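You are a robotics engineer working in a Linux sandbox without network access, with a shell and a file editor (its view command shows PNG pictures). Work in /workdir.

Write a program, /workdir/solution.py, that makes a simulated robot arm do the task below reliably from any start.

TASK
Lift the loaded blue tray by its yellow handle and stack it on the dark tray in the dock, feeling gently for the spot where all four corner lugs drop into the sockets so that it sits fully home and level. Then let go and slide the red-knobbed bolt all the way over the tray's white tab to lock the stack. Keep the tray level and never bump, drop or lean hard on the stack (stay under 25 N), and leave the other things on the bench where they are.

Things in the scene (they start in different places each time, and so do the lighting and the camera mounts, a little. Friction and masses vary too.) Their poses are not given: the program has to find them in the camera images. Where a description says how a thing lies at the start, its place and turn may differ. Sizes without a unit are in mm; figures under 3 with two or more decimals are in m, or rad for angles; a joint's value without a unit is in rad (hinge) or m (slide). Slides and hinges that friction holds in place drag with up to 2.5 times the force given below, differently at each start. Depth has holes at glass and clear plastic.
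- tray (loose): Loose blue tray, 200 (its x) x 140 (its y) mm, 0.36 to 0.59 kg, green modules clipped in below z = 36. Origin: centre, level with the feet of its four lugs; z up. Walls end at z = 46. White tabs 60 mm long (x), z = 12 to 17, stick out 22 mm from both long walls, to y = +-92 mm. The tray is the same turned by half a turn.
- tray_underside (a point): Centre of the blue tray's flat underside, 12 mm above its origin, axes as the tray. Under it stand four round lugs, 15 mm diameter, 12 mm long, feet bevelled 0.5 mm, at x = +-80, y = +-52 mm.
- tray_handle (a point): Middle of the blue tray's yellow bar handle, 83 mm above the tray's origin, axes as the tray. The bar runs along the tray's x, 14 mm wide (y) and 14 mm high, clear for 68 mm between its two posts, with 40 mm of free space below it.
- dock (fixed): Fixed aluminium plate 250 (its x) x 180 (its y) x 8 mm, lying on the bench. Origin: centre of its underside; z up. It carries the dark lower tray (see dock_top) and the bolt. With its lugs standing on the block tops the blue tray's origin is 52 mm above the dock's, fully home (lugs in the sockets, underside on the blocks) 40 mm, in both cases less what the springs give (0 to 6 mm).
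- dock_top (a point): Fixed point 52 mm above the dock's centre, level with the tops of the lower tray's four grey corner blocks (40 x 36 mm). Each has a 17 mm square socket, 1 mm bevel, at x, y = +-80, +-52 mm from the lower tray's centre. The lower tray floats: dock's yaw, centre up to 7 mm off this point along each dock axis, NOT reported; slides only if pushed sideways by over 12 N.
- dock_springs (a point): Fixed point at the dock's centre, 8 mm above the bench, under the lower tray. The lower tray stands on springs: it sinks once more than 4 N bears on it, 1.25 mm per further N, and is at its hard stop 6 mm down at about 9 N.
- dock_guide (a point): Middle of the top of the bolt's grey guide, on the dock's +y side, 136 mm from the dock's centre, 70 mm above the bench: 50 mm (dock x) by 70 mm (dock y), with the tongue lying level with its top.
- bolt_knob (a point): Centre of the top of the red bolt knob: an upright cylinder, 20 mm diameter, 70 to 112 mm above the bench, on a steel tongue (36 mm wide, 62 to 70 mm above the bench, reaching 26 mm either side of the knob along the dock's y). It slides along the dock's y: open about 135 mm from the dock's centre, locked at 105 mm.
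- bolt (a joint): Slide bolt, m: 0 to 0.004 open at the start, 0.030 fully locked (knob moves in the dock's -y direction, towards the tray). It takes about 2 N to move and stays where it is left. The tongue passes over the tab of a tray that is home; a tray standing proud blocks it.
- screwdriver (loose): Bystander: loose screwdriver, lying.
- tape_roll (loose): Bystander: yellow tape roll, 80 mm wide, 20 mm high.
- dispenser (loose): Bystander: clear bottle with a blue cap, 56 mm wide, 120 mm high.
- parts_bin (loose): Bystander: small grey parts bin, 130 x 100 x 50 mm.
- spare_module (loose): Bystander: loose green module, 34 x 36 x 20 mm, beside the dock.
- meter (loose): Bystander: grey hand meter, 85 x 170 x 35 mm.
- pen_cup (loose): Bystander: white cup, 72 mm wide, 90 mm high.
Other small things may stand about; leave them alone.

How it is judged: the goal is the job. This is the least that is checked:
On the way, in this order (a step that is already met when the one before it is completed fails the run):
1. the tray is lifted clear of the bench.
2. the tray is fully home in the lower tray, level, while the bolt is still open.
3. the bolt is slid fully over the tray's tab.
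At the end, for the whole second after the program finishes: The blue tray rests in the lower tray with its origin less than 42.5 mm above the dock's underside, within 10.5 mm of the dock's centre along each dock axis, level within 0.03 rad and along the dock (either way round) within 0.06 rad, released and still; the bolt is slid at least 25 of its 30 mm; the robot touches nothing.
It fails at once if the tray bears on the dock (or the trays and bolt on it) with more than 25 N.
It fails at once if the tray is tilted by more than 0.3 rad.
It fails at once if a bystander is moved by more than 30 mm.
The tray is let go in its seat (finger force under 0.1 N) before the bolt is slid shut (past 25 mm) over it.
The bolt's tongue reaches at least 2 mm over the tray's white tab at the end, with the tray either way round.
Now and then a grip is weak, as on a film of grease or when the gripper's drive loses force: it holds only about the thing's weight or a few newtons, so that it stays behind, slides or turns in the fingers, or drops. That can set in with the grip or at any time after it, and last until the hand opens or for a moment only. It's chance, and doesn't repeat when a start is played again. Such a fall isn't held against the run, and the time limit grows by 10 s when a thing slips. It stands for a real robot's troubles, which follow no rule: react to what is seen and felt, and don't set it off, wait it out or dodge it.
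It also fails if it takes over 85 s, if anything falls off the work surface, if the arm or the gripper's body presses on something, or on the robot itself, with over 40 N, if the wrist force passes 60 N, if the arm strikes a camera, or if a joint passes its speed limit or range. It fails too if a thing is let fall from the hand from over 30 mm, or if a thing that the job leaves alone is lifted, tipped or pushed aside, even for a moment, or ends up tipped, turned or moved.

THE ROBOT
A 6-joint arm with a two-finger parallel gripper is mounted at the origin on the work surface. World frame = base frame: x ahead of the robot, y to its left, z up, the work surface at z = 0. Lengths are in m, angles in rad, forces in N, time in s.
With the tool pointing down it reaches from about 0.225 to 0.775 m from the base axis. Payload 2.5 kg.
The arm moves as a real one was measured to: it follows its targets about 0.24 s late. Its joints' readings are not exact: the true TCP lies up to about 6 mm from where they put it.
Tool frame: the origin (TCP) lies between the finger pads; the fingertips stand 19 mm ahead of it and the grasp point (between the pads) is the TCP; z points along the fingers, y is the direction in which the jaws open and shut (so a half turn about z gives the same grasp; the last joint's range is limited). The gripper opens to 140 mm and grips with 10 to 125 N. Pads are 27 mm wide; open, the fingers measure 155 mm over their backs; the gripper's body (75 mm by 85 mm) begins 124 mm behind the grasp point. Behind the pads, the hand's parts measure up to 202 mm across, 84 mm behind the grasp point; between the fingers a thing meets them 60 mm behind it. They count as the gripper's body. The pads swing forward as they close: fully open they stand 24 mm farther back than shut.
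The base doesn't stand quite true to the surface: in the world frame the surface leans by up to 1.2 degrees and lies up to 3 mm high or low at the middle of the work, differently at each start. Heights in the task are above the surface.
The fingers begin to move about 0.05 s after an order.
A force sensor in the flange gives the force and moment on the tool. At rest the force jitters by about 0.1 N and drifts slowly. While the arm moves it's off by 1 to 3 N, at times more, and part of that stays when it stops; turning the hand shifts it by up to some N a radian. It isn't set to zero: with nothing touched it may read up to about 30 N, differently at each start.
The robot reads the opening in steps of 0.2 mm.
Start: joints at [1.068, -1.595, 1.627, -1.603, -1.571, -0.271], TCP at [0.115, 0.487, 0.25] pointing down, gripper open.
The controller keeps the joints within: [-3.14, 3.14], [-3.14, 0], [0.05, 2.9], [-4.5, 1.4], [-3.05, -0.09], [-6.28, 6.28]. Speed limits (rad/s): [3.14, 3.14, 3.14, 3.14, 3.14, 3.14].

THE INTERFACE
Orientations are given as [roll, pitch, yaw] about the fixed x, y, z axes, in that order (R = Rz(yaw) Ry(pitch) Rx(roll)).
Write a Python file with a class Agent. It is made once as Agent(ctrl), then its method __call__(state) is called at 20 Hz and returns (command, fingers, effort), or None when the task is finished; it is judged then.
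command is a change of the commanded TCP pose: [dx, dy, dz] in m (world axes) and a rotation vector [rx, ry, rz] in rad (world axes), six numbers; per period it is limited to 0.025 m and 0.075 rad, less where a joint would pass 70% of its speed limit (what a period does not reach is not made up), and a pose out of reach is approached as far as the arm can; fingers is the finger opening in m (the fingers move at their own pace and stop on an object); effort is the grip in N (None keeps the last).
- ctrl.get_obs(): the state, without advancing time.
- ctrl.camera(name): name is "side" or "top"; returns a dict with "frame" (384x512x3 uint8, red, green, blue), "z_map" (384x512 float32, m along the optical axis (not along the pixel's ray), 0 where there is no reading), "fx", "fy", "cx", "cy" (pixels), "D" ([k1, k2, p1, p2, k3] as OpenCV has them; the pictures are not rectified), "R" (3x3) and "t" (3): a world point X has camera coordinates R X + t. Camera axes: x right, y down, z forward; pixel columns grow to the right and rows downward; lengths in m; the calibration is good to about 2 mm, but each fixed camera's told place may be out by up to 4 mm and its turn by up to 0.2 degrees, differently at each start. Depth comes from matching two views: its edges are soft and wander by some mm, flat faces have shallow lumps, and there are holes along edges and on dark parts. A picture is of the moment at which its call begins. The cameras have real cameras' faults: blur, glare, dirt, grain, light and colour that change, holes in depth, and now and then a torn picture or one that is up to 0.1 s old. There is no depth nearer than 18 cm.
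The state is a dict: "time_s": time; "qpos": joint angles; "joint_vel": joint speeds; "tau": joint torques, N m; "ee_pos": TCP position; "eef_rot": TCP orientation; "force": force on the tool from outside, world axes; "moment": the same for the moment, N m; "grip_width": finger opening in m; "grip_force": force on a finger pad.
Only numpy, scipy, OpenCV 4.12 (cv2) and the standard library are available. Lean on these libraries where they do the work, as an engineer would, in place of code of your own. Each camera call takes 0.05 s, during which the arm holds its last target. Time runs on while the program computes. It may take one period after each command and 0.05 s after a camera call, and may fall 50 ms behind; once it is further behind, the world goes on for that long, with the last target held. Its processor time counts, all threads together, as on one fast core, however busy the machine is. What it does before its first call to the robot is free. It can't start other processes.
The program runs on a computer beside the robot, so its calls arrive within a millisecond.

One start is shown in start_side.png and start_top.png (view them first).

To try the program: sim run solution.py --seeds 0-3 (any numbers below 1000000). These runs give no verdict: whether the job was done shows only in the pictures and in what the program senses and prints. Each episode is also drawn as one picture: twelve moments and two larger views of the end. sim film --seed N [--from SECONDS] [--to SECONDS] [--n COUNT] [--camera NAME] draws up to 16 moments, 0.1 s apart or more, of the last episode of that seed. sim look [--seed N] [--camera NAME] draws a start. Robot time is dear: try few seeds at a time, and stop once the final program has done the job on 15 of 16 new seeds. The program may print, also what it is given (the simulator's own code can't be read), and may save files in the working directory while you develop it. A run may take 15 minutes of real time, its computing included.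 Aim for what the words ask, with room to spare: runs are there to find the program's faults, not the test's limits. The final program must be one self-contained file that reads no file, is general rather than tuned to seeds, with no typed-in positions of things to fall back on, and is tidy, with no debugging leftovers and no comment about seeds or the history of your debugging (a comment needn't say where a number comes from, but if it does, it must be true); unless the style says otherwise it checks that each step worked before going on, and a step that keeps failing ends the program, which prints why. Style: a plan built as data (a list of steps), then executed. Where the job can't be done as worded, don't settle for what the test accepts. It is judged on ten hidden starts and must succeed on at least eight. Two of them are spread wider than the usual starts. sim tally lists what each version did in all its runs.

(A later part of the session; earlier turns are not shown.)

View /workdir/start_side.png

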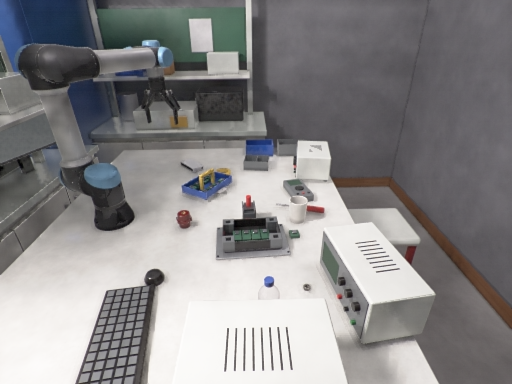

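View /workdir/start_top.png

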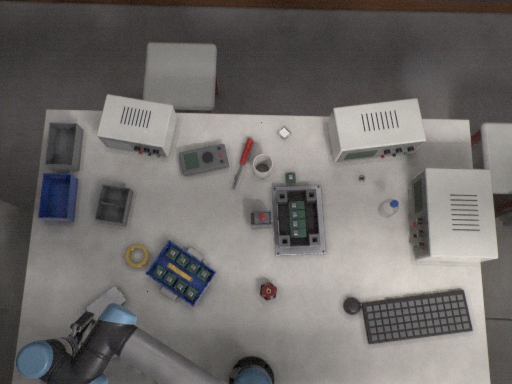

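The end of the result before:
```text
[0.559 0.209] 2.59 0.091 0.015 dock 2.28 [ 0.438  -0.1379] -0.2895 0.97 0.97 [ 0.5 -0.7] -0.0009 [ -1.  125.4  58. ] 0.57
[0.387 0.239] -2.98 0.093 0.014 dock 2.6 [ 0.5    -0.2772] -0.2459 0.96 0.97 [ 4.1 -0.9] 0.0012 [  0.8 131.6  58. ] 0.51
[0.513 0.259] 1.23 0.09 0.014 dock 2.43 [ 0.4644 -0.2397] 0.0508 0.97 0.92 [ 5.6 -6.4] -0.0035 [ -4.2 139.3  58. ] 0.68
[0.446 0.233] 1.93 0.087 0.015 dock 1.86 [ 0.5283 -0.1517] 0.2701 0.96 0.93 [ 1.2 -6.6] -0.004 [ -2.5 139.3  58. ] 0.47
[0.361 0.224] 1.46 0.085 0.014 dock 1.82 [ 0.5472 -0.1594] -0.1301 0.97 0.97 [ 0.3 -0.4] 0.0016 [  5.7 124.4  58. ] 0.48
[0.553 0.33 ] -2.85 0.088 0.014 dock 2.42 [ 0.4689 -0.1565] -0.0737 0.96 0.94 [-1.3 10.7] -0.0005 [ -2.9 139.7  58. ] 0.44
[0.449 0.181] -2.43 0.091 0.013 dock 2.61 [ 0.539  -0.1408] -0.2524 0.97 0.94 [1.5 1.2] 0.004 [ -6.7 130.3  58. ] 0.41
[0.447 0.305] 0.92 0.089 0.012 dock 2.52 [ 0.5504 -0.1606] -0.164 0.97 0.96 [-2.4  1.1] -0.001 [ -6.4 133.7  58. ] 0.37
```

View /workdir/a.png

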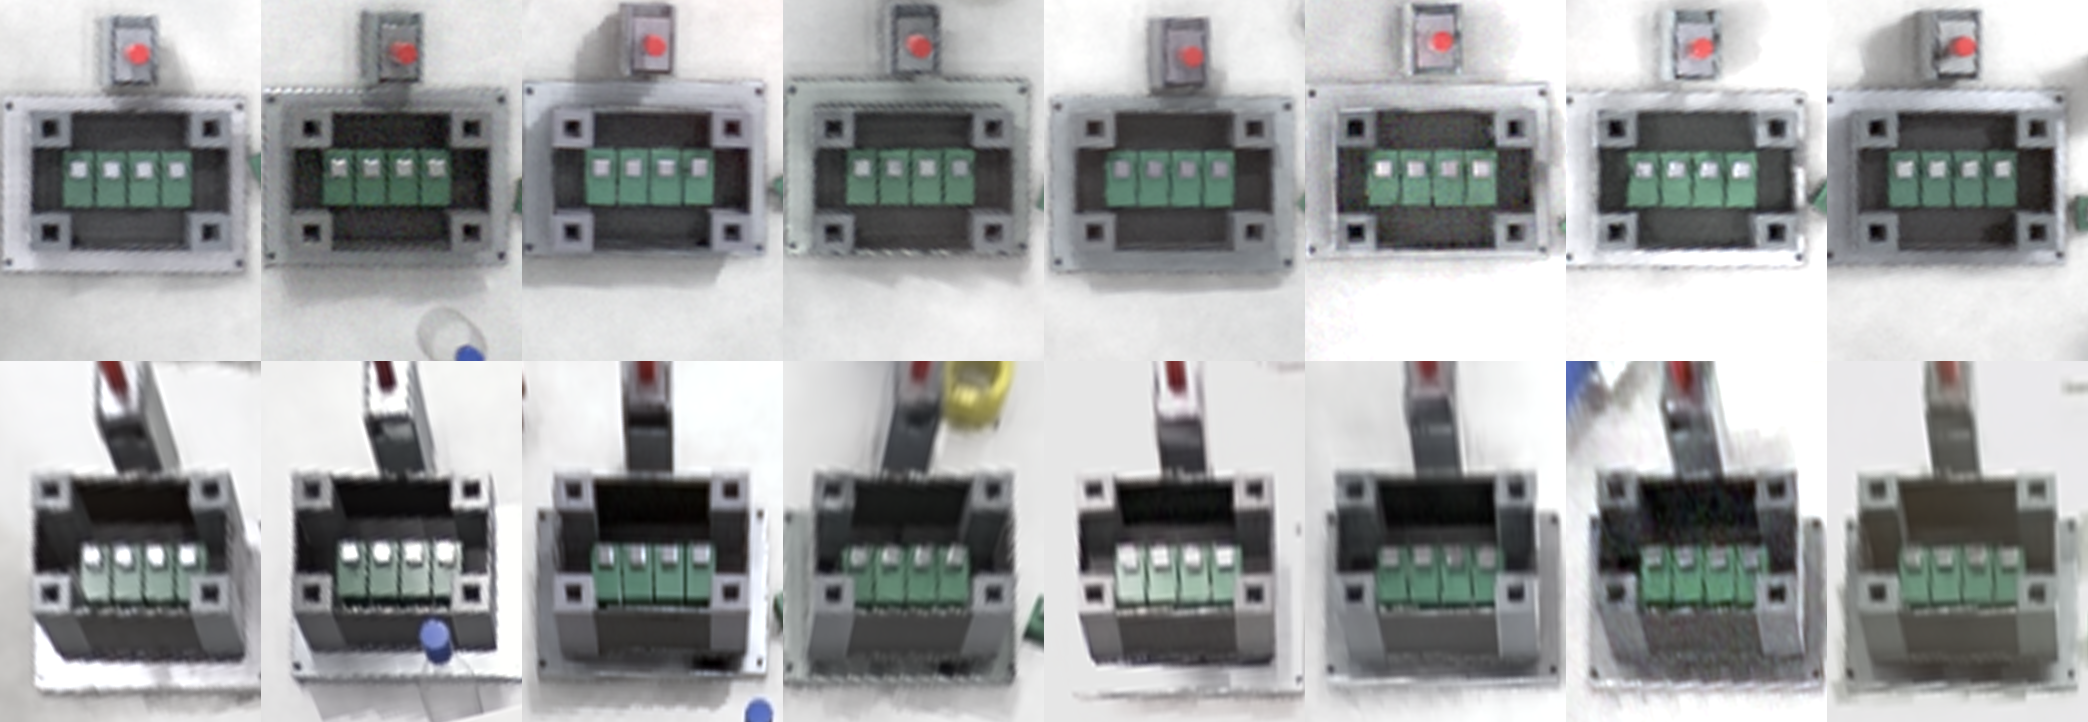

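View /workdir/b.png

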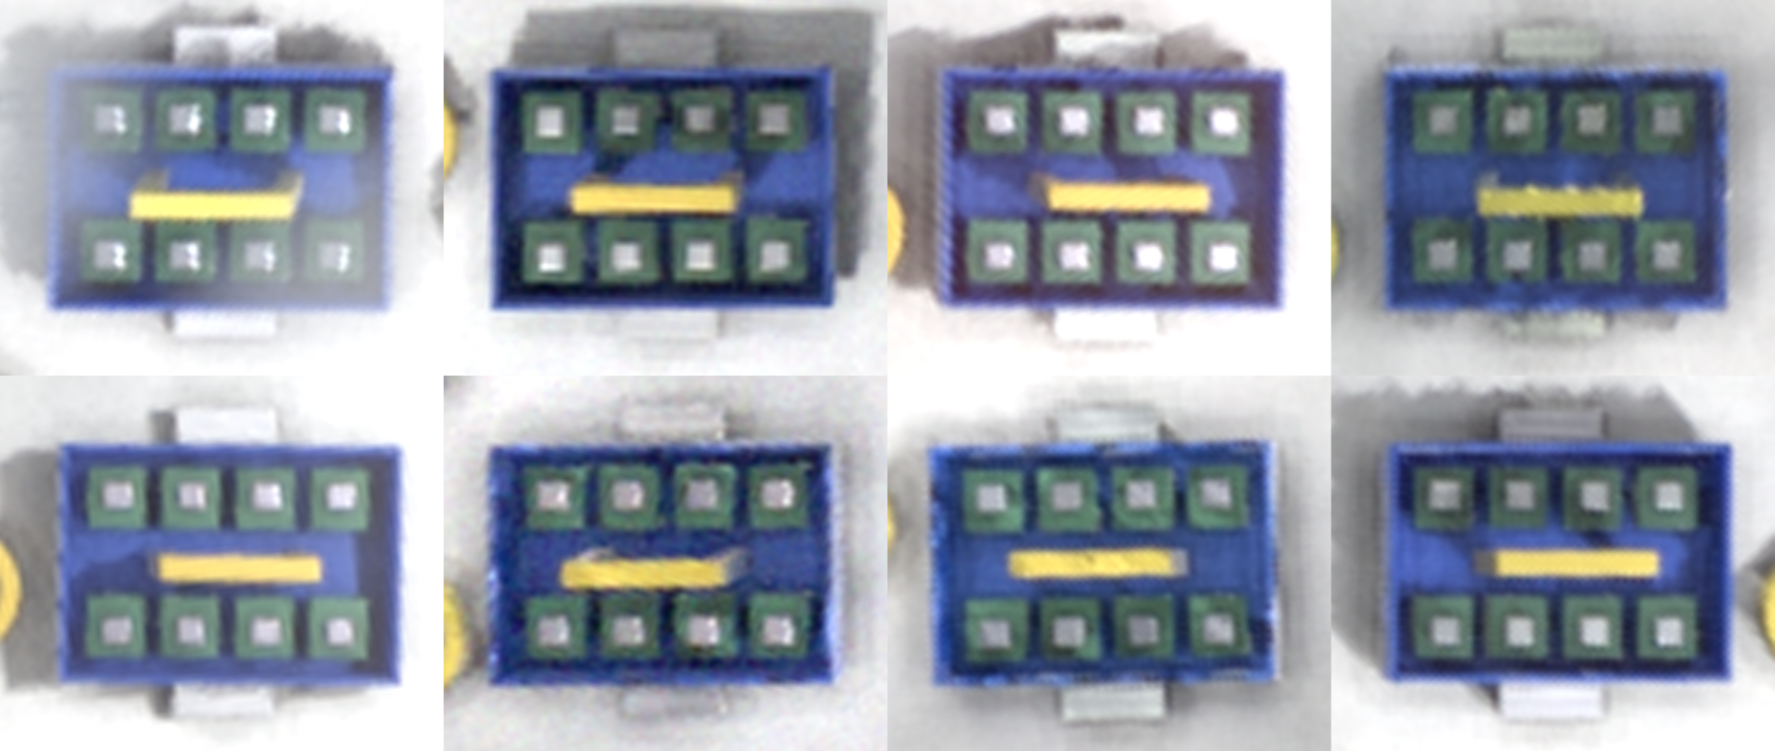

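```bash
cd /workdir; cat per.py > ex1.py; cat >> ex1.py <<'E'
import pickle,os
DOWN=np.diag([1.,-1,-1,1])
class Agent:
    def __init__(s,ctrl):
        s.c=ctrl;s.g=s.run();s.log=[];s.shots={};s.f=.14;s.e=80;s.cmd=None;s.ph=''
    def __call__(s,st):
        s.st=st
        if s.cmd is None:
            s.cmd=pose(st['ee_pos']);s.cmd[:3,:3]=Rotation.from_euler('xyz',st['eef_rot']).as_matrix()
        try: T=next(s.g)
        except StopIteration:
            pickle.dump((s.log,s.shots),open('/workdir/data/e%d.pkl'%s.id,'wb'));return None
        d=np.r_[T[:3,3]-s.cmd[:3,3],Rotation.from_matrix(T[:3,:3]@s.cmd[:3,:3].T).as_rotvec()];s.cmd=T.copy()
        s.log.append(dict(st,cmd=T.copy(),ph=s.ph))
        return d,s.f,s.e
    def snap(s,n):
        d={k:[s.c.camera(k) for _ in range(5)] for k in('top','side')};d['st']=s.st;s.shots[n]=d;return d
    def move(s,T,v=.25,wait=8):
        A=s.cmd.copy();rv=Rotation.from_matrix(T[:3,:3]@A[:3,:3].T).as_rotvec()
        n=int(max(1.6*np.linalg.norm(T[:3,3]-A[:3,3])/v,1.6*np.linalg.norm(rv)/1.0,.4)*20)
        for i in range(1,n+1):
            u=(1-np.cos(np.pi*i/n))/2;M=pose(A[:3,3]+u*(T[:3,3]-A[:3,3]));M[:3,:3]=Rotation.from_rotvec(u*rv).as_matrix()@A[:3,:3];yield M
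        for i in range(wait): yield s.cmd
    def wait(s,n):
        for i in range(n): yield s.cmd
    def run(s):
        d=s.snap('start');B=bench_frame([View(d[k]) for k in('top','side')])
        top=View(d['top'],B);prep(top);H=find_handle(top)[0];T=refine_sockets(top,find_dock(top)[1])[0]
        s.id=int(H[0,3]*1000);print(s.id);s.shots['B']=B
        near=lambda y,r:r+(y-r+np.pi/2)%np.pi-np.pi/2
        y=near(yaw_of(H),.7);G=lambda p,z,y:B@pose([p[0],p[1],z],y)@DOWN
        s.f=.05;s.ph='app'
        yield from s.move(G(H[:,3],.17,y));yield from s.move(G(H[:,3],.078,y),.1);s.snap('pre')
        s.ph='close';s.f=0
        yield from s.wait(25);s.snap('grip')
        s.ph='lift';yield from s.move(G(H[:,3],.078+.135,y),.1,15);s.snap('up')
        y=near(yaw_of(T),y);s.ph='carry'
        yield from s.move(G(T[:,3],.078+.135,y),.25)
        yield from s.move(G(T[:,3],.078+.070,y),.1,15);s.snap('hover')
        s.ph='down';f0=s.st['force'][2];z=.148
        while z>.078+.03 and s.st['force'][2]-f0<6:
            z-=.0003;yield G(T[:,3],z,y)
        s.ph='rest';yield from s.wait(15);s.snap('touch')
        s.ph='slide'
        p=T[:3,3].copy()
        for k in range(160):
            a=np.sqrt(2*.0003*k/(.003/2/np.pi));r=.003*a/2/np.pi
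            yield G(p+[r*np.cos(a),r*np.sin(a),0],z,y)
            if abs(s.st['force'][:2]-s.log[-k-2]['force'][:2]).max()>9:break
        yield from s.wait(10);s.snap('end')
E
sim run ex1.py --seeds 0-2; ls data pics run 2>/dev/null
```

```text
seed 0: stopped at 25.87 s: the program stopped with an error, or used up its computing time (25.87 s, 0.22 s of it while the program computed)
  peaks (forces smoothed over 0.04 s; joint_speed as a share of its limit): {'wrist_N': 12.75, 'joint_speed': 0.21}
  printed:
    Traceback (most recent call last):
      File "/workdir/ex1.py", line 102, in __call__
        try: T=next(s.g)
               ~~~~^^^^^
    StopIteration
    
    During handling of the above exception, another exception occurred:
    
    Traceback (most recent call last):
      File "/workdir/ex1.py", line 104, in __call__
        pickle.dump((s.log,s.shots),open('/workdir/data/e%d.pkl'%s.id,'wb'));return None
        ~~~~~~~~~~~^^^^^^^^^^^^^^^^^^^^^^^^^^^^^^^^^^^^^^^^^^^^^^^^^^^^^^^^^
    OSError: [Errno 27] File too large
    559
seed 1: stopped at 28.42 s: the program stopped with an error, or used up its computing time (28.42 s, 0.32 s of it while the program computed)
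  peaks (forces smoothed over 0.04 s; joint_speed as a share of its limit): {'wrist_N': 14.36, 'joint_speed': 0.44}
  printed:
    Traceback (most recent call last):
      File "/workdir/ex1.py", line 102, in __call__
        try: T=next(s.g)
               ~~~~^^^^^
    StopIteration
    
    During handling of the above exception, another exception occurred:
    
    Traceback (most recent call last):
      File "/workdir/ex1.py", line 104, in __call__
        pickle.dump((s.log,s.shots),open('/workdir/data/e%d.pkl'%s.id,'wb'));return None
        ~~~~~~~~~~~^^^^^^^^^^^^^^^^^^^^^^^^^^^^^^^^^^^^^^^^^^^^^^^^^^^^^^^^^
    OSError: [Errno 27] File too large
    445
seed 2: stopped at 33.87 s: the program stopped with an error, or used up its computing time (33.87 s, 0.12 s of it while the program computed)
  peaks (forces smoothed over 0.04 s; joint_speed as a share of its limit): {'wrist_N': 5.46, 'joint_speed': 0.18}
  printed:
    Traceback (most recent call last):
      File "/workdir/ex1.py", line 102, in __call__
        try: T=next(s.g)
               ~~~~^^^^^
    StopIteration
    
    During handling of the above exception, another exception occurred:
    
    Traceback (most recent call last):
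      File "/workdir/ex1.py", line 104, in __call__
        pickle.dump((s.log,s.shots),open('/workdir/data/e%d.pkl'%s.id,'wb'));return None
        ~~~~~~~~~~~^^^^^^^^^^^^^^^^^^^^^^^^^^^^^^^^^^^^^^^^^^^^^^^^^^^^^^^^^
    OSError: [Errno 27] File too large
    386
seed 0 drawn, picture: /workdir/pics/film_11_0.png
seed 1 drawn, picture: /workdir/pics/film_11_1.png
seed 2 drawn, picture: /workdir/pics/film_11_2.png
3 run
data:
e386.pkl
e445.pkl
e559.pkl
g0_882.pkl
g1_884.pkl
g2_886.pkl
g3_883.pkl
g4_3298.pkl
g5_3301.pkl
g6_3295.pkl
g7_3304.pkl

pics:
film_11_0.png
film_11_1.png
film_11_2.png
```

```bash
cd /workdir; ls -la data/e*; cat > rec.py <<'E'
import pickle,glob,numpy as np
for f in glob.glob('data/e???.pkl'):
    u=pickle._Unpickler(open(f,'rb'))
    try:u.load()
    except Exception as e: print(type(e))
    log=u.metastack[0][0]
    shots={}
    st=u.metastack[1] if len(u.metastack)>1 else u.stack
    for k,v in zip(st[::2],st[1::2]): shots[k]=v
    print(f,len(log),{k:len(v) for k,v in shots.items()})
    pickle.dump((log,shots),open(f.replace('/e','/r'),'wb'))
E
python3 rec.py; python3 -c "import matplotlib; print(matplotlib.__version__)"
```

View /workdir/pics/film_11_0.png

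```text
-rw-r--r-- 1 agent agent 67108864 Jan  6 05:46 data/e386.pkl
-rw-r--r-- 1 agent agent 67108864 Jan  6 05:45 data/e445.pkl
-rw-r--r-- 1 agent agent 67108864 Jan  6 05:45 data/e559.pkl
<class 'EOFError'>
data/e445.pkl 492 {'start': 3, 'B': 4, 'pre': 3, 'grip': 3, 'up': 3, 'hover': 0}
<class 'EOFError'>
data/e386.pkl 605 {'start': 3, 'B': 4, 'pre': 3, 'grip': 3, 'up': 3, 'hover': 0}
<class 'EOFError'>
data/e559.pkl 443 {'start': 3, 'B': 4, 'pre': 3, 'grip': 3, 'up': 3, 'hover': 0}
Traceback (most recent call last):
  File "<string>", line 1, in <module>
    import matplotlib; print(matplotlib.__version__)
    ^^^^^^^^^^^^^^^^^
ModuleNotFoundError: No module named 'matplotlib'
```

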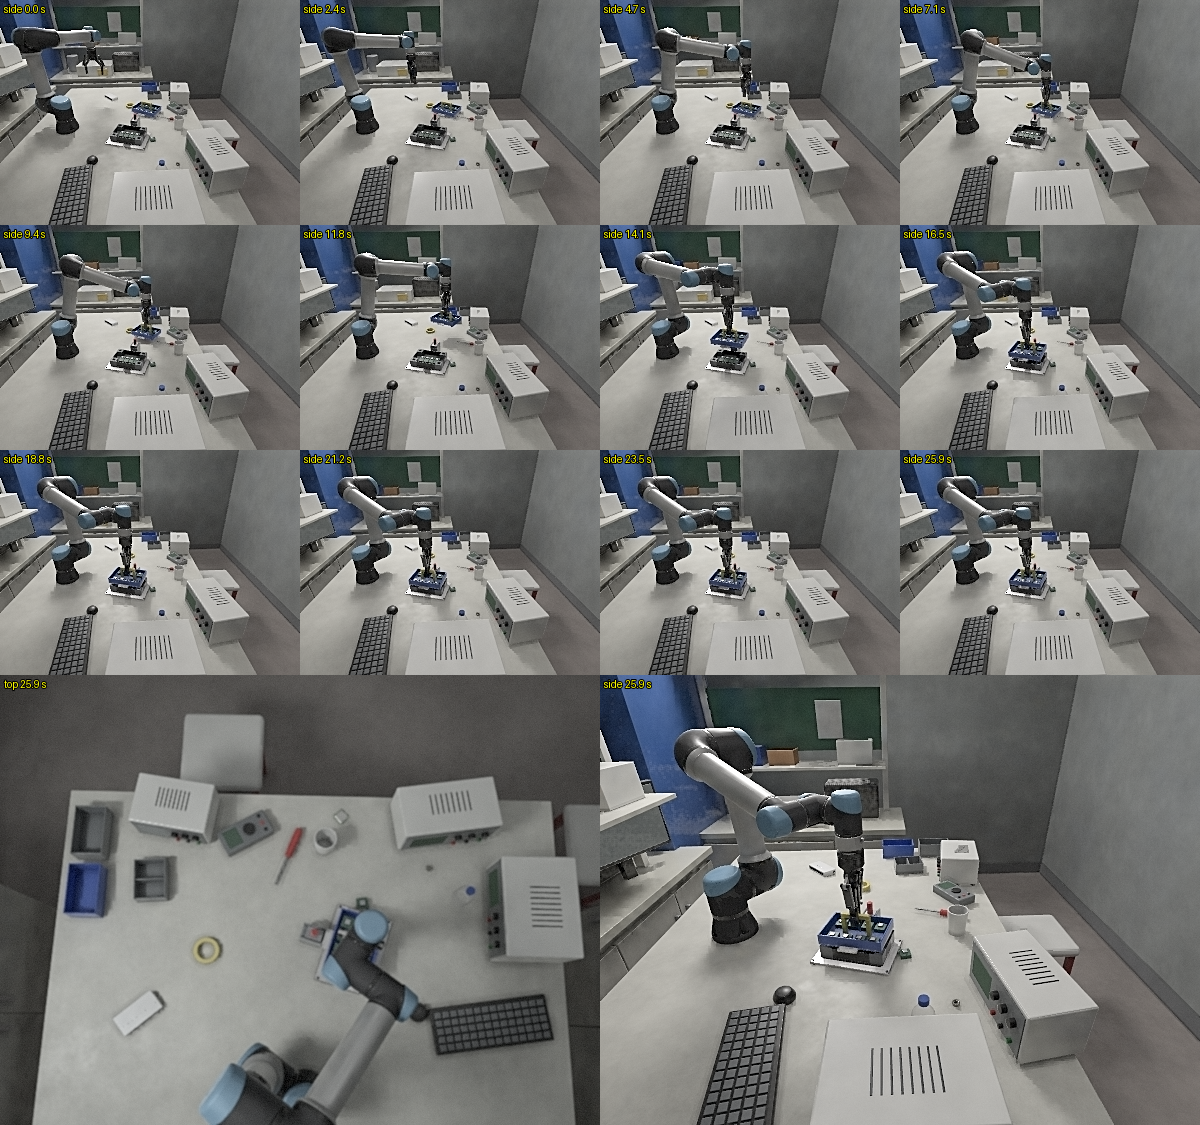

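```bash
cd /workdir; cat > pl.py <<'E'
import numpy as np,cv2
def plot(t,panels,marks=(),W=1500,H=150):
    out=[]
    cols=[(0,0,220),(0,150,0),(220,0,0),(0,0,0)]
    X=lambda x:(60+(np.asarray(x)-t[0])/(t[-1]-t[0])*(W-70))
    for name,Y in panels:
        Y=np.asarray(Y,float).reshape(len(t),-1);im=np.full((H,W,3),255,np.uint8)
        lo,hi=np.nanmin(Y),np.nanmax(Y)+1e-9;f=lambda y:H-8-(y-lo)/(hi-lo)*(H-16)
        st=10**np.floor(np.log10((hi-lo)/2));st*=5 if (hi-lo)/st>14 else 2 if (hi-lo)/st>7 else 1
        for y in np.arange(np.ceil(lo/st)*st,hi,st):
            cv2.line(im,(55,int(f(y))),(W,int(f(y))),(220,)*3);cv2.putText(im,'%.4g'%round(y,6),(2,int(f(y))+4),0,.38,(0,0,0))
        for x in range(int(t[0])+1,int(t[-1])+1):
            cv2.line(im,(int(X(x)),0),(int(X(x)),H),(235,)*3)
            if not out and x%2==0:cv2.putText(im,str(x),(int(X(x)),H-3),0,.35,(0,0,0))
        for x,l in marks:
            cv2.line(im,(int(X(x)),0),(int(X(x)),H),(150,150,255))
            if not out:cv2.putText(im,l,(int(X(x)),22),0,.4,(0,0,200))
        for j in range(Y.shape[1]): cv2.polylines(im,[np.c_[X(t),f(Y[:,j])].astype(np.int32)],False,cols[j],1,cv2.LINE_AA)
        cv2.putText(im,name,(62,11),0,.45,(0,0,0));im[-1]=0;out.append(im)
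    return np.vstack(out)
def logplot(log,t0=0,t1=999,H=130):
    f0=log[0]['force'];m0=log[0]['moment']
    log=[l for l in log if t0<=l['time_s']<=t1]
    g=lambda k:np.array([l[k] for l in log]);t=g('time_s');ph=g('ph')
    marks=[(t[i],ph[i]) for i in range(1,len(t)) if ph[i]!=ph[i-1]]
    return plot(t,[('F',g('force')-f0),('M',g('moment')-m0),('z',np.c_[g('ee_pos')[:,2],g('cmd')[:,2,3]]*1e3),('err',np.clip((g('ee_pos')-g('cmd')[:,:3,3])*1e3,-4,4)),('grip w,f',np.c_[g('grip_width')*1e3,g('grip_force')])],marks,H=H)
E
cat > t2.py <<'E'
from pl import *
import pickle
ims=[];cr=[]
for n in (559,445,386):
    log,sh=pickle.load(open('data/r%d.pkl'%n,'rb'))
    ims.append(logplot(log,5,H=110))
    print([ (round(l['grip_width'],4),round(l['grip_force'],1)) for l in log if l['ph']=='close'])
    cr.append(np.hstack([cv2.resize(np.mean([c['frame'] for c in sh[p][k]],0)[y:y+120,x:x+130,::-1].astype(np.uint8),None,fx=4,fy=4,interpolation=cv2.INTER_CUBIC) for p,k,x,y in(('up','top',120,150),('up','side',170,100),('grip','top',120,150))]))
cv2.imwrite('a.png',np.vstack(ims));cv2.imwrite('b.png',np.vstack(cr))
E
python3 t2.py
```

View /workdir/a.png

View /workdir/b.png

```text
[(0.0501, 0.0), (0.0501, 0.0), (0.0401, 0.0), (0.0277, 0.0), (0.0151, 0.4), (0.0115, 79.8), (0.0115, 80.0), (0.0115, 80.0), (0.0115, 80.0), (0.0115, 80.0), (0.0115, 80.0), (0.0115, 80.0), (0.0115, 80.0), (0.0115, 80.0), (0.0115, 80.0), (0.0115, 80.0), (0.0115, 80.0), (0.0115, 80.0), (0.0115, 80.0), (0.0115, 80.0), (0.0115, 80.0), (0.0115, 80.0), (0.0115, 80.0), (0.0115, 80.0), (0.0115, 80.0)]
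[(0.0501, 0.0), (0.0501, 0.0), (0.0401, 0.0), (0.0277, 0.0), (0.0151, 1.4), (0.0115, 79.4), (0.0115, 79.5), (0.0115, 79.5), (0.0115, 79.5), (0.0115, 79.5), (0.0115, 79.5), (0.0115, 79.5), (0.0115, 79.5), (0.0115, 79.5), (0.0115, 79.5), (0.0115, 79.5), (0.0115, 79.5), (0.0115, 79.5), (0.0115, 79.5), (0.0115, 79.5), (0.0115, 79.5), (0.0115, 79.5), (0.0115, 79.5), (0.0115, 79.5), (0.0115, 79.5)]
[(0.0501, 0.0), (0.0501, 0.0), (0.0401, 0.0), (0.0277, 0.0), (0.0151, 4.0), (0.0112, 79.1), (0.0112, 79.1), (0.0112, 79.1), (0.0112, 79.1), (0.0112, 79.1), (0.0112, 79.1), (0.0112, 79.1), (0.0112, 79.1), (0.0112, 79.1), (0.0112, 79.1), (0.0112, 79.1), (0.0112, 79.1), (0.0112, 79.1), (0.0112, 79.1), (0.0112, 79.1), (0.0112, 79.1), (0.0112, 79.1), (0.0112, 79.1), (0.0112, 79.1), (0.0112, 79.1)]
```

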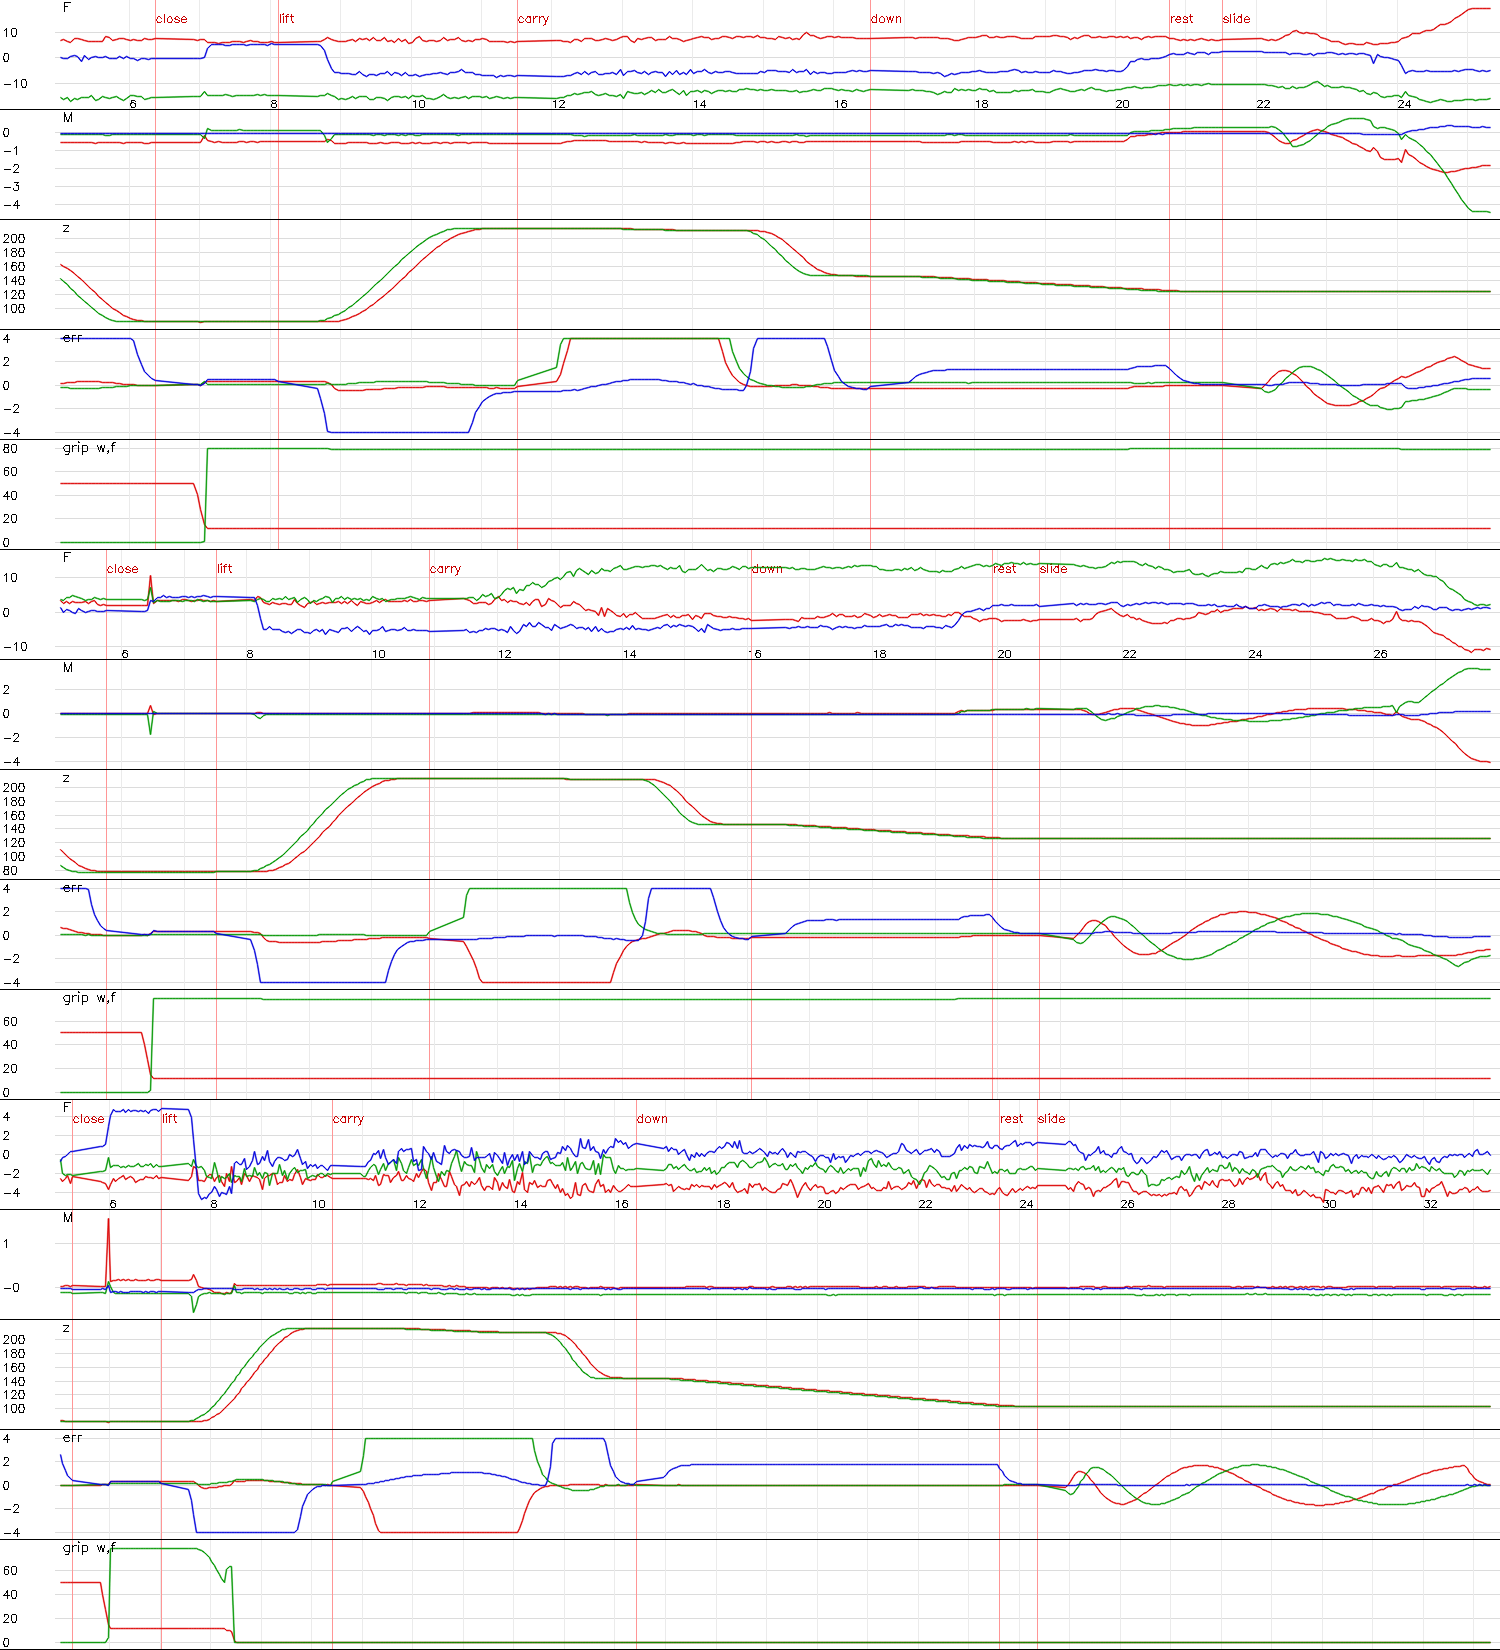

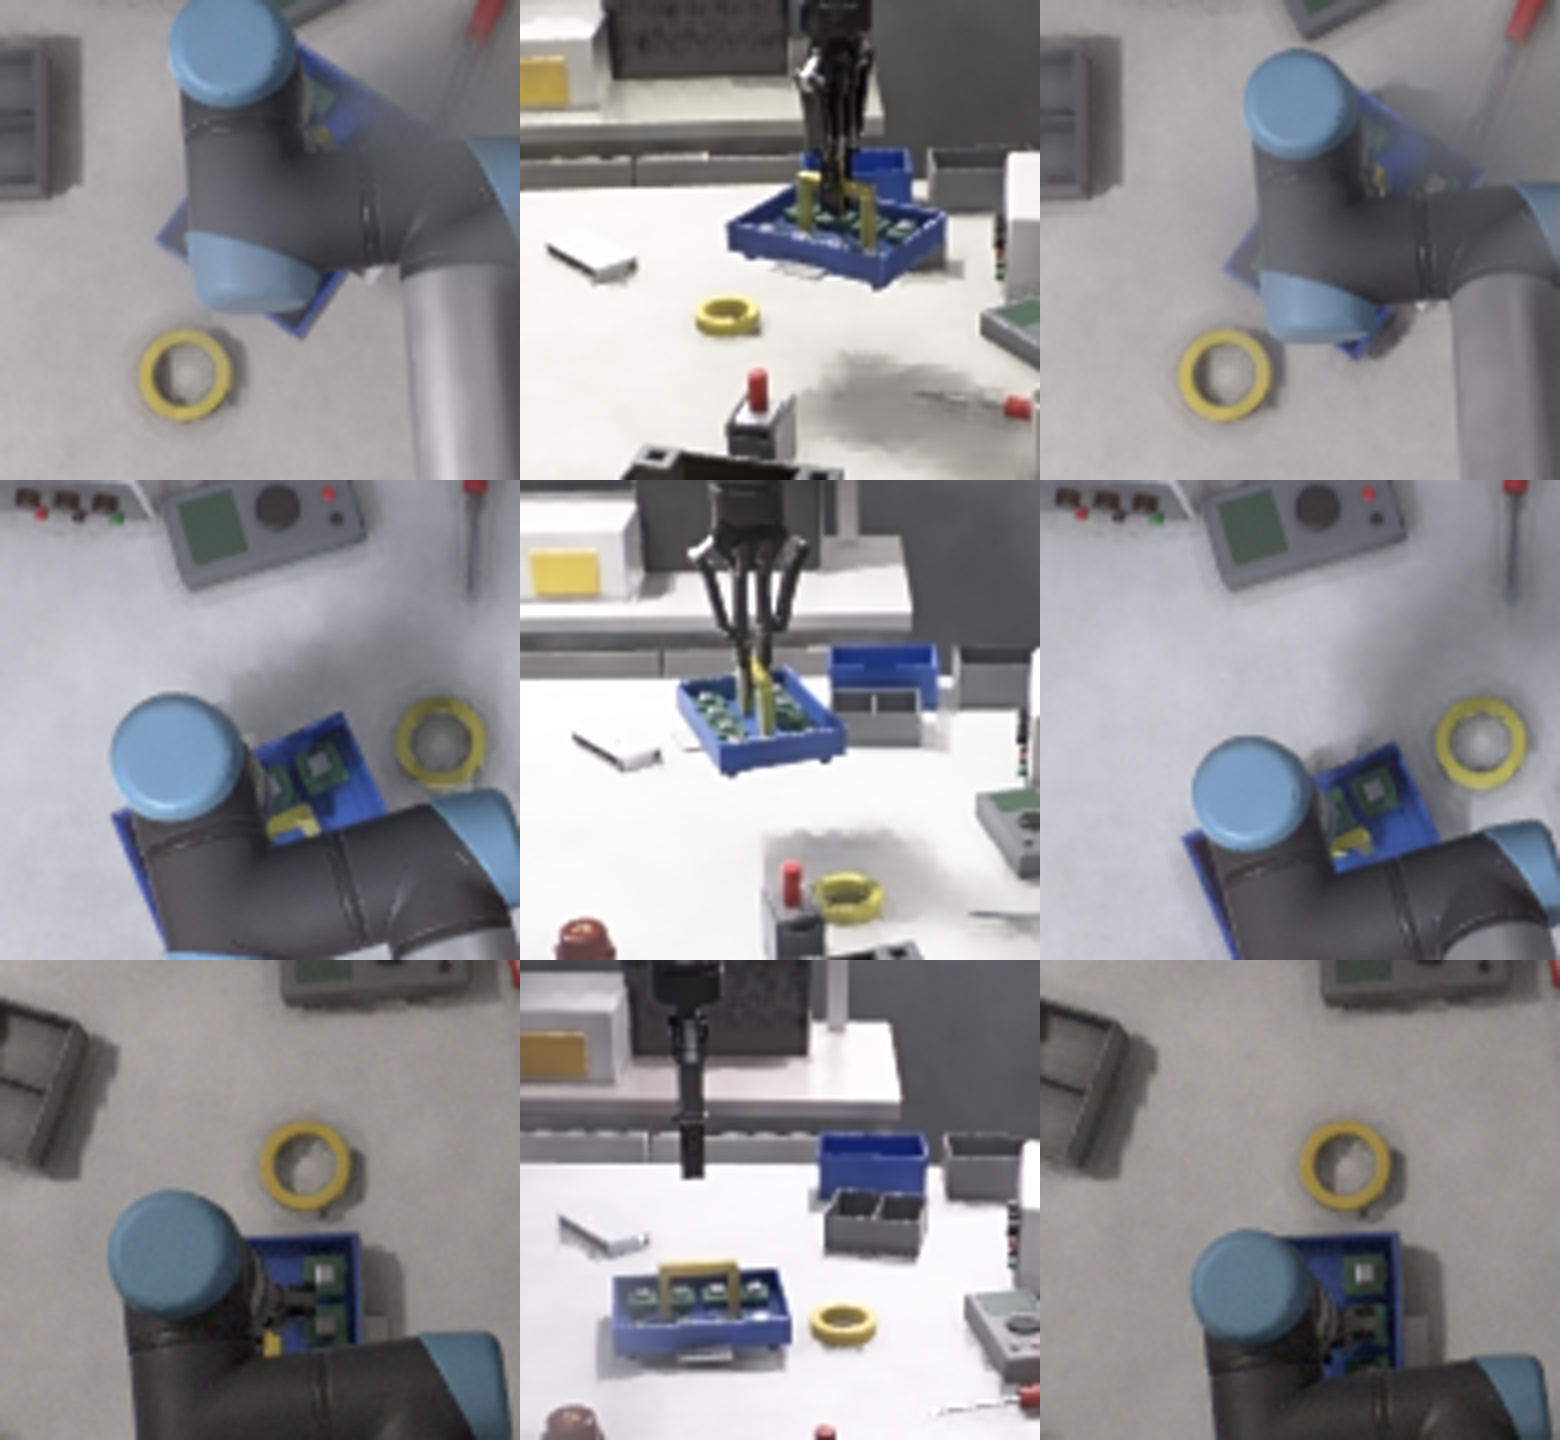

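```bash
cd /workdir; cat > t3.py <<'E'
from pl import *
import pickle
np.set_printoptions(precision=2,suppress=True,linewidth=200)
def show(n,a,b,ref):
    log,sh=pickle.load(open('data/r%d.pkl'%n,'rb'));print(n)
    r=[l for l in log if ref[0]<l['time_s']<ref[1]];f0=np.mean([l['force'] for l in r],0);m0=np.mean([l['moment'] for l in r],0)
    p0=None
    for l in log:
        if a<l['time_s']<b:
            if p0 is None:p0=l['ee_pos']
            print('%.2f'%l['time_s'],(l['ee_pos']-p0)*1e3,(l['cmd'][:3,3]-p0)*1e3,l['force']-f0,l['moment']-m0,'%.1f %.2f'%(l['grip_width']*1e3,l['grip_force']))
show(386,7.4,8.6,(5,5.85));show(559,8.5,9.3,(6,7));show(559,19.9,21.0,(18,19.5));show(559,23.2,24.5,(18,19.5));show(445,25.9,27,(17,19))
E
python3 t3.py
```

```text
386
7.57 [0. 0. 0.] [-0.3  -0.13  0.4 ] [-0.13  0.87  4.71] [ 0.13 -0.01 -0.08] 11.2 79.15
7.62 [-0.01 -0.    0.  ] [-0.3  -0.14  1.3 ] [0.33 0.61 3.94] [ 0.16 -0.09 -0.08] 11.2 79.12
7.67 [-0.01 -0.    0.02] [-0.31 -0.16  2.55] [1.34 1.33 1.6 ] [ 0.26 -0.44 -0.08] 11.2 78.87
7.72 [-0.15 -0.06  0.05] [-0.32 -0.18  4.14] [ 1.19  0.62 -1.76] [ 0.13 -0.26 -0.03] 11.2 78.52
7.77 [-0.4  -0.16  0.16] [-0.33 -0.21  6.07] [-0.07  0.46 -4.18] [-0.01 -0.09 -0.01] 11.2 78.09
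7.82 [-0.58 -0.22  0.54] [-0.34 -0.24  8.32] [-0.08  0.56 -4.76] [-0.02 -0.03 -0.01] 11.2 77.30
7.87 [-0.62 -0.24  1.3 ] [-0.35 -0.28 10.89] [-0.23  0.12 -4.56] [-0.05 -0.02  0.  ] 11.2 75.67
7.92 [-0.62 -0.27  2.4 ] [-0.36 -0.32 13.76] [ 0.23 -0.45 -4.66] [-0.05 -0.01  0.02] 11.2 73.55
7.97 [-0.62 -0.3   3.8 ] [-0.37 -0.37 16.91] [ 0.53 -0.6  -4.21] [-0.08 -0.    0.01] 11.2 70.94
8.02 [-0.61 -0.32  5.51] [-0.39 -0.42 20.33] [ 0.54 -0.65 -4.06] [-0.1  -0.01  0.02] 11.2 67.91
8.07 [-0.61 -0.35  7.53] [-0.41 -0.47 24.  ] [-0.27  1.03 -3.38] [-0.14 -0.02  0.  ] 11.2 64.55
8.12 [-0.6  -0.38  9.86] [-0.42 -0.53 27.91] [ 0.18  0.27 -3.7 ] [-0.14 -0.01 -0.  ] 11.0 60.95
8.17 [-0.58 -0.42 12.49] [-0.44 -0.59 32.02] [ 0.45 -1.16 -4.53] [-0.14 -0.01  0.01] 11.0 57.21
8.22 [-0.56 -0.46 15.4 ] [-0.46 -0.65 36.32] [-0.21 -0.43 -4.11] [-0.17 -0.02  0.  ] 11.0 53.43
8.27 [-0.54 -0.5  18.59] [-0.48 -0.72 40.78] [-0.77 -0.65 -4.15] [-0.18 -0.03  0.  ] 11.0 49.68
8.32 [-0.53 -0.54 22.02] [-0.5  -0.78 45.39] [ 0.65 -0.62 -4.25] [-0.15 -0.02  0.01] 10.0 60.69
8.37 [-0.53 -0.58 25.68] [-0.52 -0.85 50.11] [-0.26 -0.15 -3.41] [-0.16 -0.02  0.  ] 9.5 63.33
8.42 [-0.51 -0.64 29.57] [-0.55 -0.92 54.92] [ 1.38 -1.15 -4.16] [-0.15 -0.01  0.02] 8.8 63.37
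8.47 [-0.15 -0.59 34.01] [-0.57 -0.99 59.8 ] [-0.35 -0.41 -1.02] [ 0.06  0.16 -0.01] 1.5 0.00
8.52 [-0.26 -0.64 38.2 ] [-0.59 -1.07 64.71] [-0.22 -0.5  -0.78] [ 0.01  0.   -0.02] 0.0 0.00
8.57 [-0.31 -0.7  42.58] [-0.61 -1.14 69.64] [ 0.2  -0.46 -1.11] [ 0.01 -0.   -0.01] 0.0 0.00
559
8.67 [0. 0. 0.] [-0.27 -0.06  0.27] [-0.95  0.3   5.57] [ 0.04  0.24 -0.01] 11.5 80.01
8.72 [-0.01 -0.   -0.  ] [-0.27 -0.07  1.16] [-0.63  0.5   5.35] [ 0.05  0.2  -0.01] 11.5 79.98
8.77 [-0.01 -0.    0.02] [-0.26 -0.08  2.41] [0.11 0.72 3.42] [ 0.08 -0.05 -0.01] 11.5 79.83
8.82 [-0.04 -0.01  0.06] [-0.26 -0.1   4.  ] [ 0.91  1.2  -0.29] [ 0.17 -0.46 -0.01] 11.5 79.43
8.87 [-0.24 -0.05  0.13] [-0.25 -0.12  5.93] [ 0.15  0.74 -3.92] [ 0.11 -0.19  0.  ] 11.5 78.92
8.92 [-0.55 -0.1   0.33] [-0.25 -0.15  8.18] [-0.38  0.1  -5.39] [-0.02 -0.02  0.  ] 11.5 78.75
8.97 [-0.69 -0.14  0.95] [-0.24 -0.18 10.75] [-0.79 -0.81 -5.39] [-0.04  0.01  0.  ] 11.5 78.75
9.02 [-0.69 -0.15  2.01] [-0.23 -0.22 13.62] [-0.92 -0.43 -5.82] [-0.03  0.03  0.01] 11.5 78.75
9.07 [-0.68 -0.17  3.41] [-0.22 -0.25 16.77] [-0.92 -1.15 -6.02] [-0.04  0.01 -0.01] 11.5 78.75
9.12 [-0.66 -0.2   5.11] [-0.21 -0.29 20.2 ] [-0.46 -0.69 -6.04] [-0.02 -0.   -0.  ] 11.5 78.75
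9.17 [-0.65 -0.21  7.13] [-0.2  -0.34 23.87] [ 0.15  0.04 -6.07] [-0.01 -0.02 -0.01] 11.5 78.75
9.22 [-0.63 -0.23  9.45] [-0.18 -0.38 27.77] [-0.67 -0.79 -6.28] [-0.02 -0.    0.  ] 11.5 78.75
9.27 [-0.61 -0.26 12.07] [-0.17 -0.43 31.88] [ 0.27  0.29 -5.23] [ 0.   -0.01  0.  ] 11.5 78.75
559
19.92 [0. 0. 0.] [ 0.28 -0.18 -1.3 ] [0.24 0.1  0.44] [ 0.01 -0.    0.  ] 11.5 78.75
19.97 [ 0.    0.01 -0.3 ] [ 0.28 -0.18 -1.6 ] [0.1  0.13 0.74] [0.02 0.01 0.  ] 11.5 78.75
20.02 [-0.    0.01 -0.6 ] [ 0.28 -0.17 -1.9 ] [-0.08  0.7   0.12] [0.02 0.   0.01] 11.5 78.75
20.07 [-0.    0.01 -0.9 ] [ 0.28 -0.17 -2.2 ] [0.4  0.71 0.29] [ 0.04 -0.01  0.  ] 11.5 78.75
20.12 [-0.    0.01 -1.2 ] [ 0.28 -0.17 -2.5 ] [-0.34  0.92  0.58] [0.04 0.01 0.01] 11.5 78.75
20.17 [ 0.01  0.02 -1.48] [ 0.28 -0.16 -2.8 ] [0.01 1.14 2.19] [0.16 0.02 0.01] 11.5 78.95
20.22 [ 0.09  0.02 -1.69] [ 0.28 -0.16 -3.1 ] [-0.43  1.52  4.12] [ 0.31  0.14 -0.  ] 11.5 79.19
20.27 [ 0.13  0.01 -1.89] [ 0.28 -0.16 -3.4 ] [-0.27  1.69  4.18] [ 0.33  0.22 -0.01] 11.5 79.26
20.32 [ 0.14  0.01 -2.16] [ 0.27 -0.15 -3.7 ] [-0.2   1.39  4.95] [ 0.34  0.22 -0.01] 11.5 79.28
20.37 [ 0.14  0.02 -2.44] [ 0.27 -0.15 -4.  ] [-0.79  0.81  5.27] [ 0.35  0.25 -0.01] 11.5 79.31
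20.42 [ 0.15  0.02 -2.72] [ 0.27 -0.14 -4.3 ] [-0.19  1.24  5.1 ] [ 0.38  0.25 -0.02] 11.5 79.33
20.47 [ 0.16  0.03 -3.02] [ 0.27 -0.14 -4.6 ] [0.09 1.16 4.98] [ 0.4   0.24 -0.01] 11.5 79.36
20.52 [ 0.17  0.03 -3.3 ] [ 0.27 -0.14 -4.9 ] [-0.09  1.47  5.33] [ 0.43  0.25 -0.01] 11.5 79.38
20.57 [ 0.17  0.04 -3.59] [ 0.27 -0.13 -5.2 ] [0.12 1.66 5.36] [ 0.45  0.26 -0.02] 11.5 79.41
20.62 [ 0.18  0.04 -3.88] [ 0.27 -0.13 -5.5 ] [0.31 2.04 5.49] [ 0.48  0.27 -0.01] 11.5 79.43
20.67 [ 0.18  0.05 -4.16] [ 0.27 -0.13 -5.8 ] [0.32 2.25 5.53] [ 0.5   0.29 -0.02] 11.5 79.46
20.72 [ 0.18  0.05 -4.46] [ 0.27 -0.12 -6.1 ] [0.06 2.26 6.1 ] [ 0.53  0.31 -0.02] 11.5 79.48
20.77 [ 0.19  0.05 -4.74] [ 0.27 -0.12 -6.1 ] [-0.49  2.43  6.83] [ 0.54  0.34 -0.  ] 11.5 79.50
20.82 [ 0.19  0.05 -5.03] [ 0.27 -0.12 -6.1 ] [-0.65  2.19  7.11] [ 0.55  0.37 -0.01] 11.5 79.52
20.87 [ 0.2   0.06 -5.3 ] [ 0.27 -0.12 -6.1 ] [-0.79  2.16  7.03] [ 0.54  0.37 -0.01] 11.5 79.54
20.92 [ 0.2   0.06 -5.53] [ 0.27 -0.12 -6.1 ] [-1.44  2.39  6.75] [0.55 0.39 0.  ] 11.5 79.56
20.97 [ 0.2   0.06 -5.71] [ 0.27 -0.12 -6.1 ] [-0.87  2.15  6.86] [ 0.57  0.4  -0.  ] 11.5 79.57
559
23.22 [0. 0. 0.] [1.77 0.18 0.01] [-2.61  1.72  7.25] [0.24 0.84 0.02] 11.5 79.62
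23.27 [ 0.26 -0.06 -0.  ] [2.02 0.36 0.02] [-2.79  1.23  6.88] [0.14 0.9  0.02] 11.5 79.62
23.32 [ 0.52 -0.08 -0.  ] [2.23 0.58 0.02] [-2.55  1.16  7.15] [0.04 0.92 0.01] 11.5 79.62
23.37 [ 0.79 -0.06  0.01] [2.43 0.81 0.02] [-2.62  0.78  7.47] [-0.07  0.96  0.  ] 11.5 79.61
23.42 [ 1.06 -0.01  0.01] [2.59 1.07 0.02] [-2.94  0.44  7.09] [-0.16  0.97 -0.01] 11.5 79.61
23.47 [1.31 0.07 0.02] [2.73 1.34 0.02] [-2.96 -0.17  7.11] [-0.26  0.97 -0.02] 11.5 79.61
23.52 [1.56 0.19 0.03] [2.83 1.62 0.03] [-2.98  0.15  7.22] [-0.36  0.93 -0.03] 11.5 79.61
23.57 [1.79 0.33 0.05] [2.91 1.92 0.03] [-2.1  -0.96  6.81] [-0.45  0.89 -0.04] 11.5 79.60
23.62 [2.01 0.51 0.06] [2.95 2.22 0.03] [-2.67 -1.48  6.34] [-0.53  0.84 -0.07] 11.5 79.60
23.67 [2.19 0.75 0.06] [2.97 2.52 0.04] [-2.94 -0.75  3.21] [-0.29  0.48 -0.05] 11.5 79.21
23.72 [2.46 1.05 0.08] [2.95 2.83 0.04] [-2.93 -0.95  6.86] [-0.54  0.37 -0.05] 11.5 79.55
23.77 [2.59 1.21 0.12] [2.91 3.13 0.04] [-2.69 -2.09  5.97] [-0.87  0.42 -0.05] 11.5 79.50
23.82 [2.66 1.4  0.13] [2.83 3.42 0.05] [-2.57 -2.45  5.58] [-0.97  0.43 -0.04] 11.5 79.49
23.87 [2.73 1.65 0.14] [2.73 3.7  0.05] [-2.76 -2.25  5.64] [-0.99  0.39 -0.04] 11.5 79.48
23.92 [2.78 1.93 0.15] [2.6  3.98 0.06] [-2.25 -2.38  5.38] [-0.97  0.32 -0.04] 11.5 79.48
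23.97 [2.81 2.23 0.17] [2.45 4.24 0.06] [-2.31 -1.91  4.89] [-0.96  0.26 -0.04] 11.5 79.48
24.02 [2.81 2.53 0.17] [2.27 4.49 0.06] [-1.74 -1.89  4.57] [-0.94  0.11 -0.07] 11.5 79.48
24.07 [2.8  2.82 0.18] [2.08 4.72 0.07] [-0.45 -2.5   2.36] [-1.14 -0.23 -0.07] 11.5 79.14
24.12 [ 2.47  3.5  -0.15] [1.86 4.93 0.07] [-0.28 -0.45 -0.52] [-0.41  0.05  0.08] 11.5 78.74
24.17 [ 2.32  3.74 -0.26] [1.62 5.12 0.07] [ 0.35 -1.68  0.01] [-0.67 -0.09  0.14] 11.5 78.78
24.22 [ 2.24  3.94 -0.24] [1.37 5.29 0.08] [ 1.2  -2.04  0.46] [-0.82 -0.21  0.16] 11.5 78.78
24.27 [ 2.13  4.13 -0.21] [1.11 5.44 0.08] [ 1.28 -2.7   0.11] [-0.97 -0.34  0.19] 11.5 78.78
24.32 [ 2.01  4.31 -0.17] [0.83 5.56 0.08] [ 1.44 -3.28 -0.01] [-1.13 -0.49  0.23] 11.5 78.78
24.37 [ 1.87  4.46 -0.13] [0.55 5.66 0.08] [ 2.31 -3.63  0.3 ] [-1.26 -0.68  0.25] 11.5 78.79
24.42 [ 1.73  4.62 -0.07] [0.26 5.74 0.08] [ 2.5  -4.21  0.48] [-1.36 -0.86  0.29] 11.5 78.81
24.47 [ 1.57  4.76 -0.03] [-0.04  5.79  0.09] [ 2.63 -4.42  0.23] [-1.46 -1.06  0.32] 11.5 78.82
445
25.92 [0. 0. 0.] [ 1.67 -0.65 -0.13] [-1.34  2.07  6.12] [ 0.14  0.57 -0.09] 11.5 79.24
25.97 [ 0.25 -0.13 -0.01] [ 1.96 -0.69 -0.13] [-0.83  1.88  6.47] [ 0.11  0.58 -0.08] 11.5 79.24
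26.02 [ 0.53 -0.25 -0.01] [ 2.26 -0.71 -0.14] [-1.28  1.24  6.11] [ 0.09  0.6  -0.08] 11.5 79.24
26.07 [ 0.8  -0.36 -0.02] [ 2.57 -0.71 -0.14] [-1.18  0.73  6.18] [ 0.05  0.61 -0.08] 11.5 79.24
26.12 [ 1.08 -0.48 -0.02] [ 2.87 -0.7  -0.15] [-1.58  0.45  5.77] [ 0.01  0.62 -0.09] 11.5 79.24
26.17 [ 1.36 -0.57 -0.02] [ 3.17 -0.67 -0.16] [-2.32  1.09  6.04] [-0.04  0.66 -0.1 ] 11.5 79.24
26.22 [ 1.64 -0.65 -0.03] [ 3.46 -0.63 -0.16] [-1.68  1.19  5.85] [-0.1   0.67 -0.11] 11.5 79.24
26.27 [ 1.92 -0.7  -0.04] [ 3.76 -0.56 -0.17] [-1.51  0.54  5.94] [-0.14  0.69 -0.11] 11.5 79.23
26.32 [ 2.21 -0.75 -0.05] [ 4.05 -0.48 -0.17] [-1.1   0.52  6.  ] [-0.19  0.7  -0.11] 11.5 79.22
26.37 [ 2.55 -0.7  -0.1 ] [ 4.33 -0.39 -0.18] [1.16 1.82 5.65] [0.1  0.16 0.  ] 11.5 79.23
26.42 [ 2.88 -0.65 -0.08] [ 4.61 -0.28 -0.18] [-0.87  0.27  4.99] [-0.15  0.64 -0.04] 11.5 79.18
26.47 [ 3.08 -0.66 -0.13] [ 4.89 -0.15 -0.19] [-1.34  0.29  4.81] [-0.28  0.79 -0.04] 11.5 79.14
26.52 [ 3.31 -0.65 -0.16] [ 5.15 -0.01 -0.19] [-1.24 -0.09  4.98] [-0.38  0.95 -0.07] 11.5 79.14
26.57 [ 3.54 -0.63 -0.18] [ 5.41  0.14 -0.19] [-1.6  -0.19  4.86] [-0.44  1.06 -0.07] 11.5 79.15
26.62 [ 3.82 -0.57 -0.19] [ 5.66  0.31 -0.2 ] [-1.37 -0.41  5.06] [-0.5   1.04 -0.06] 11.5 79.14
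26.67 [ 4.1  -0.49 -0.19] [ 5.9   0.49 -0.2 ] [-1.6  -0.86  5.83] [-0.53  1.04 -0.05] 11.5 79.14
26.72 [ 4.38 -0.4  -0.2 ] [ 6.13  0.69 -0.21] [-1.75 -0.37  5.34] [-0.57  1.02 -0.05] 11.5 79.14
26.77 [ 4.65 -0.28 -0.2 ] [ 6.35  0.9  -0.21] [-2.03 -1.25  6.05] [-0.61  1.12 -0.02] 11.5 79.14
26.82 [ 4.83 -0.18 -0.23] [ 6.56  1.11 -0.21] [-2.62 -1.74  5.76] [-0.74  1.4   0.01] 11.5 79.13
26.87 [ 5.02 -0.06 -0.25] [ 6.75  1.34 -0.22] [-3.07 -2.06  5.83] [-0.85  1.6   0.03] 11.5 79.13
26.92 [ 5.18  0.06 -0.29] [ 6.93  1.58 -0.22] [-3.86 -1.95  5.49] [-0.98  1.8   0.06] 11.5 79.13
26.97 [ 5.34  0.2  -0.31] [ 7.11  1.83 -0.22] [-4.84 -2.46  4.95] [-1.12  2.    0.09] 11.5 79.13
```

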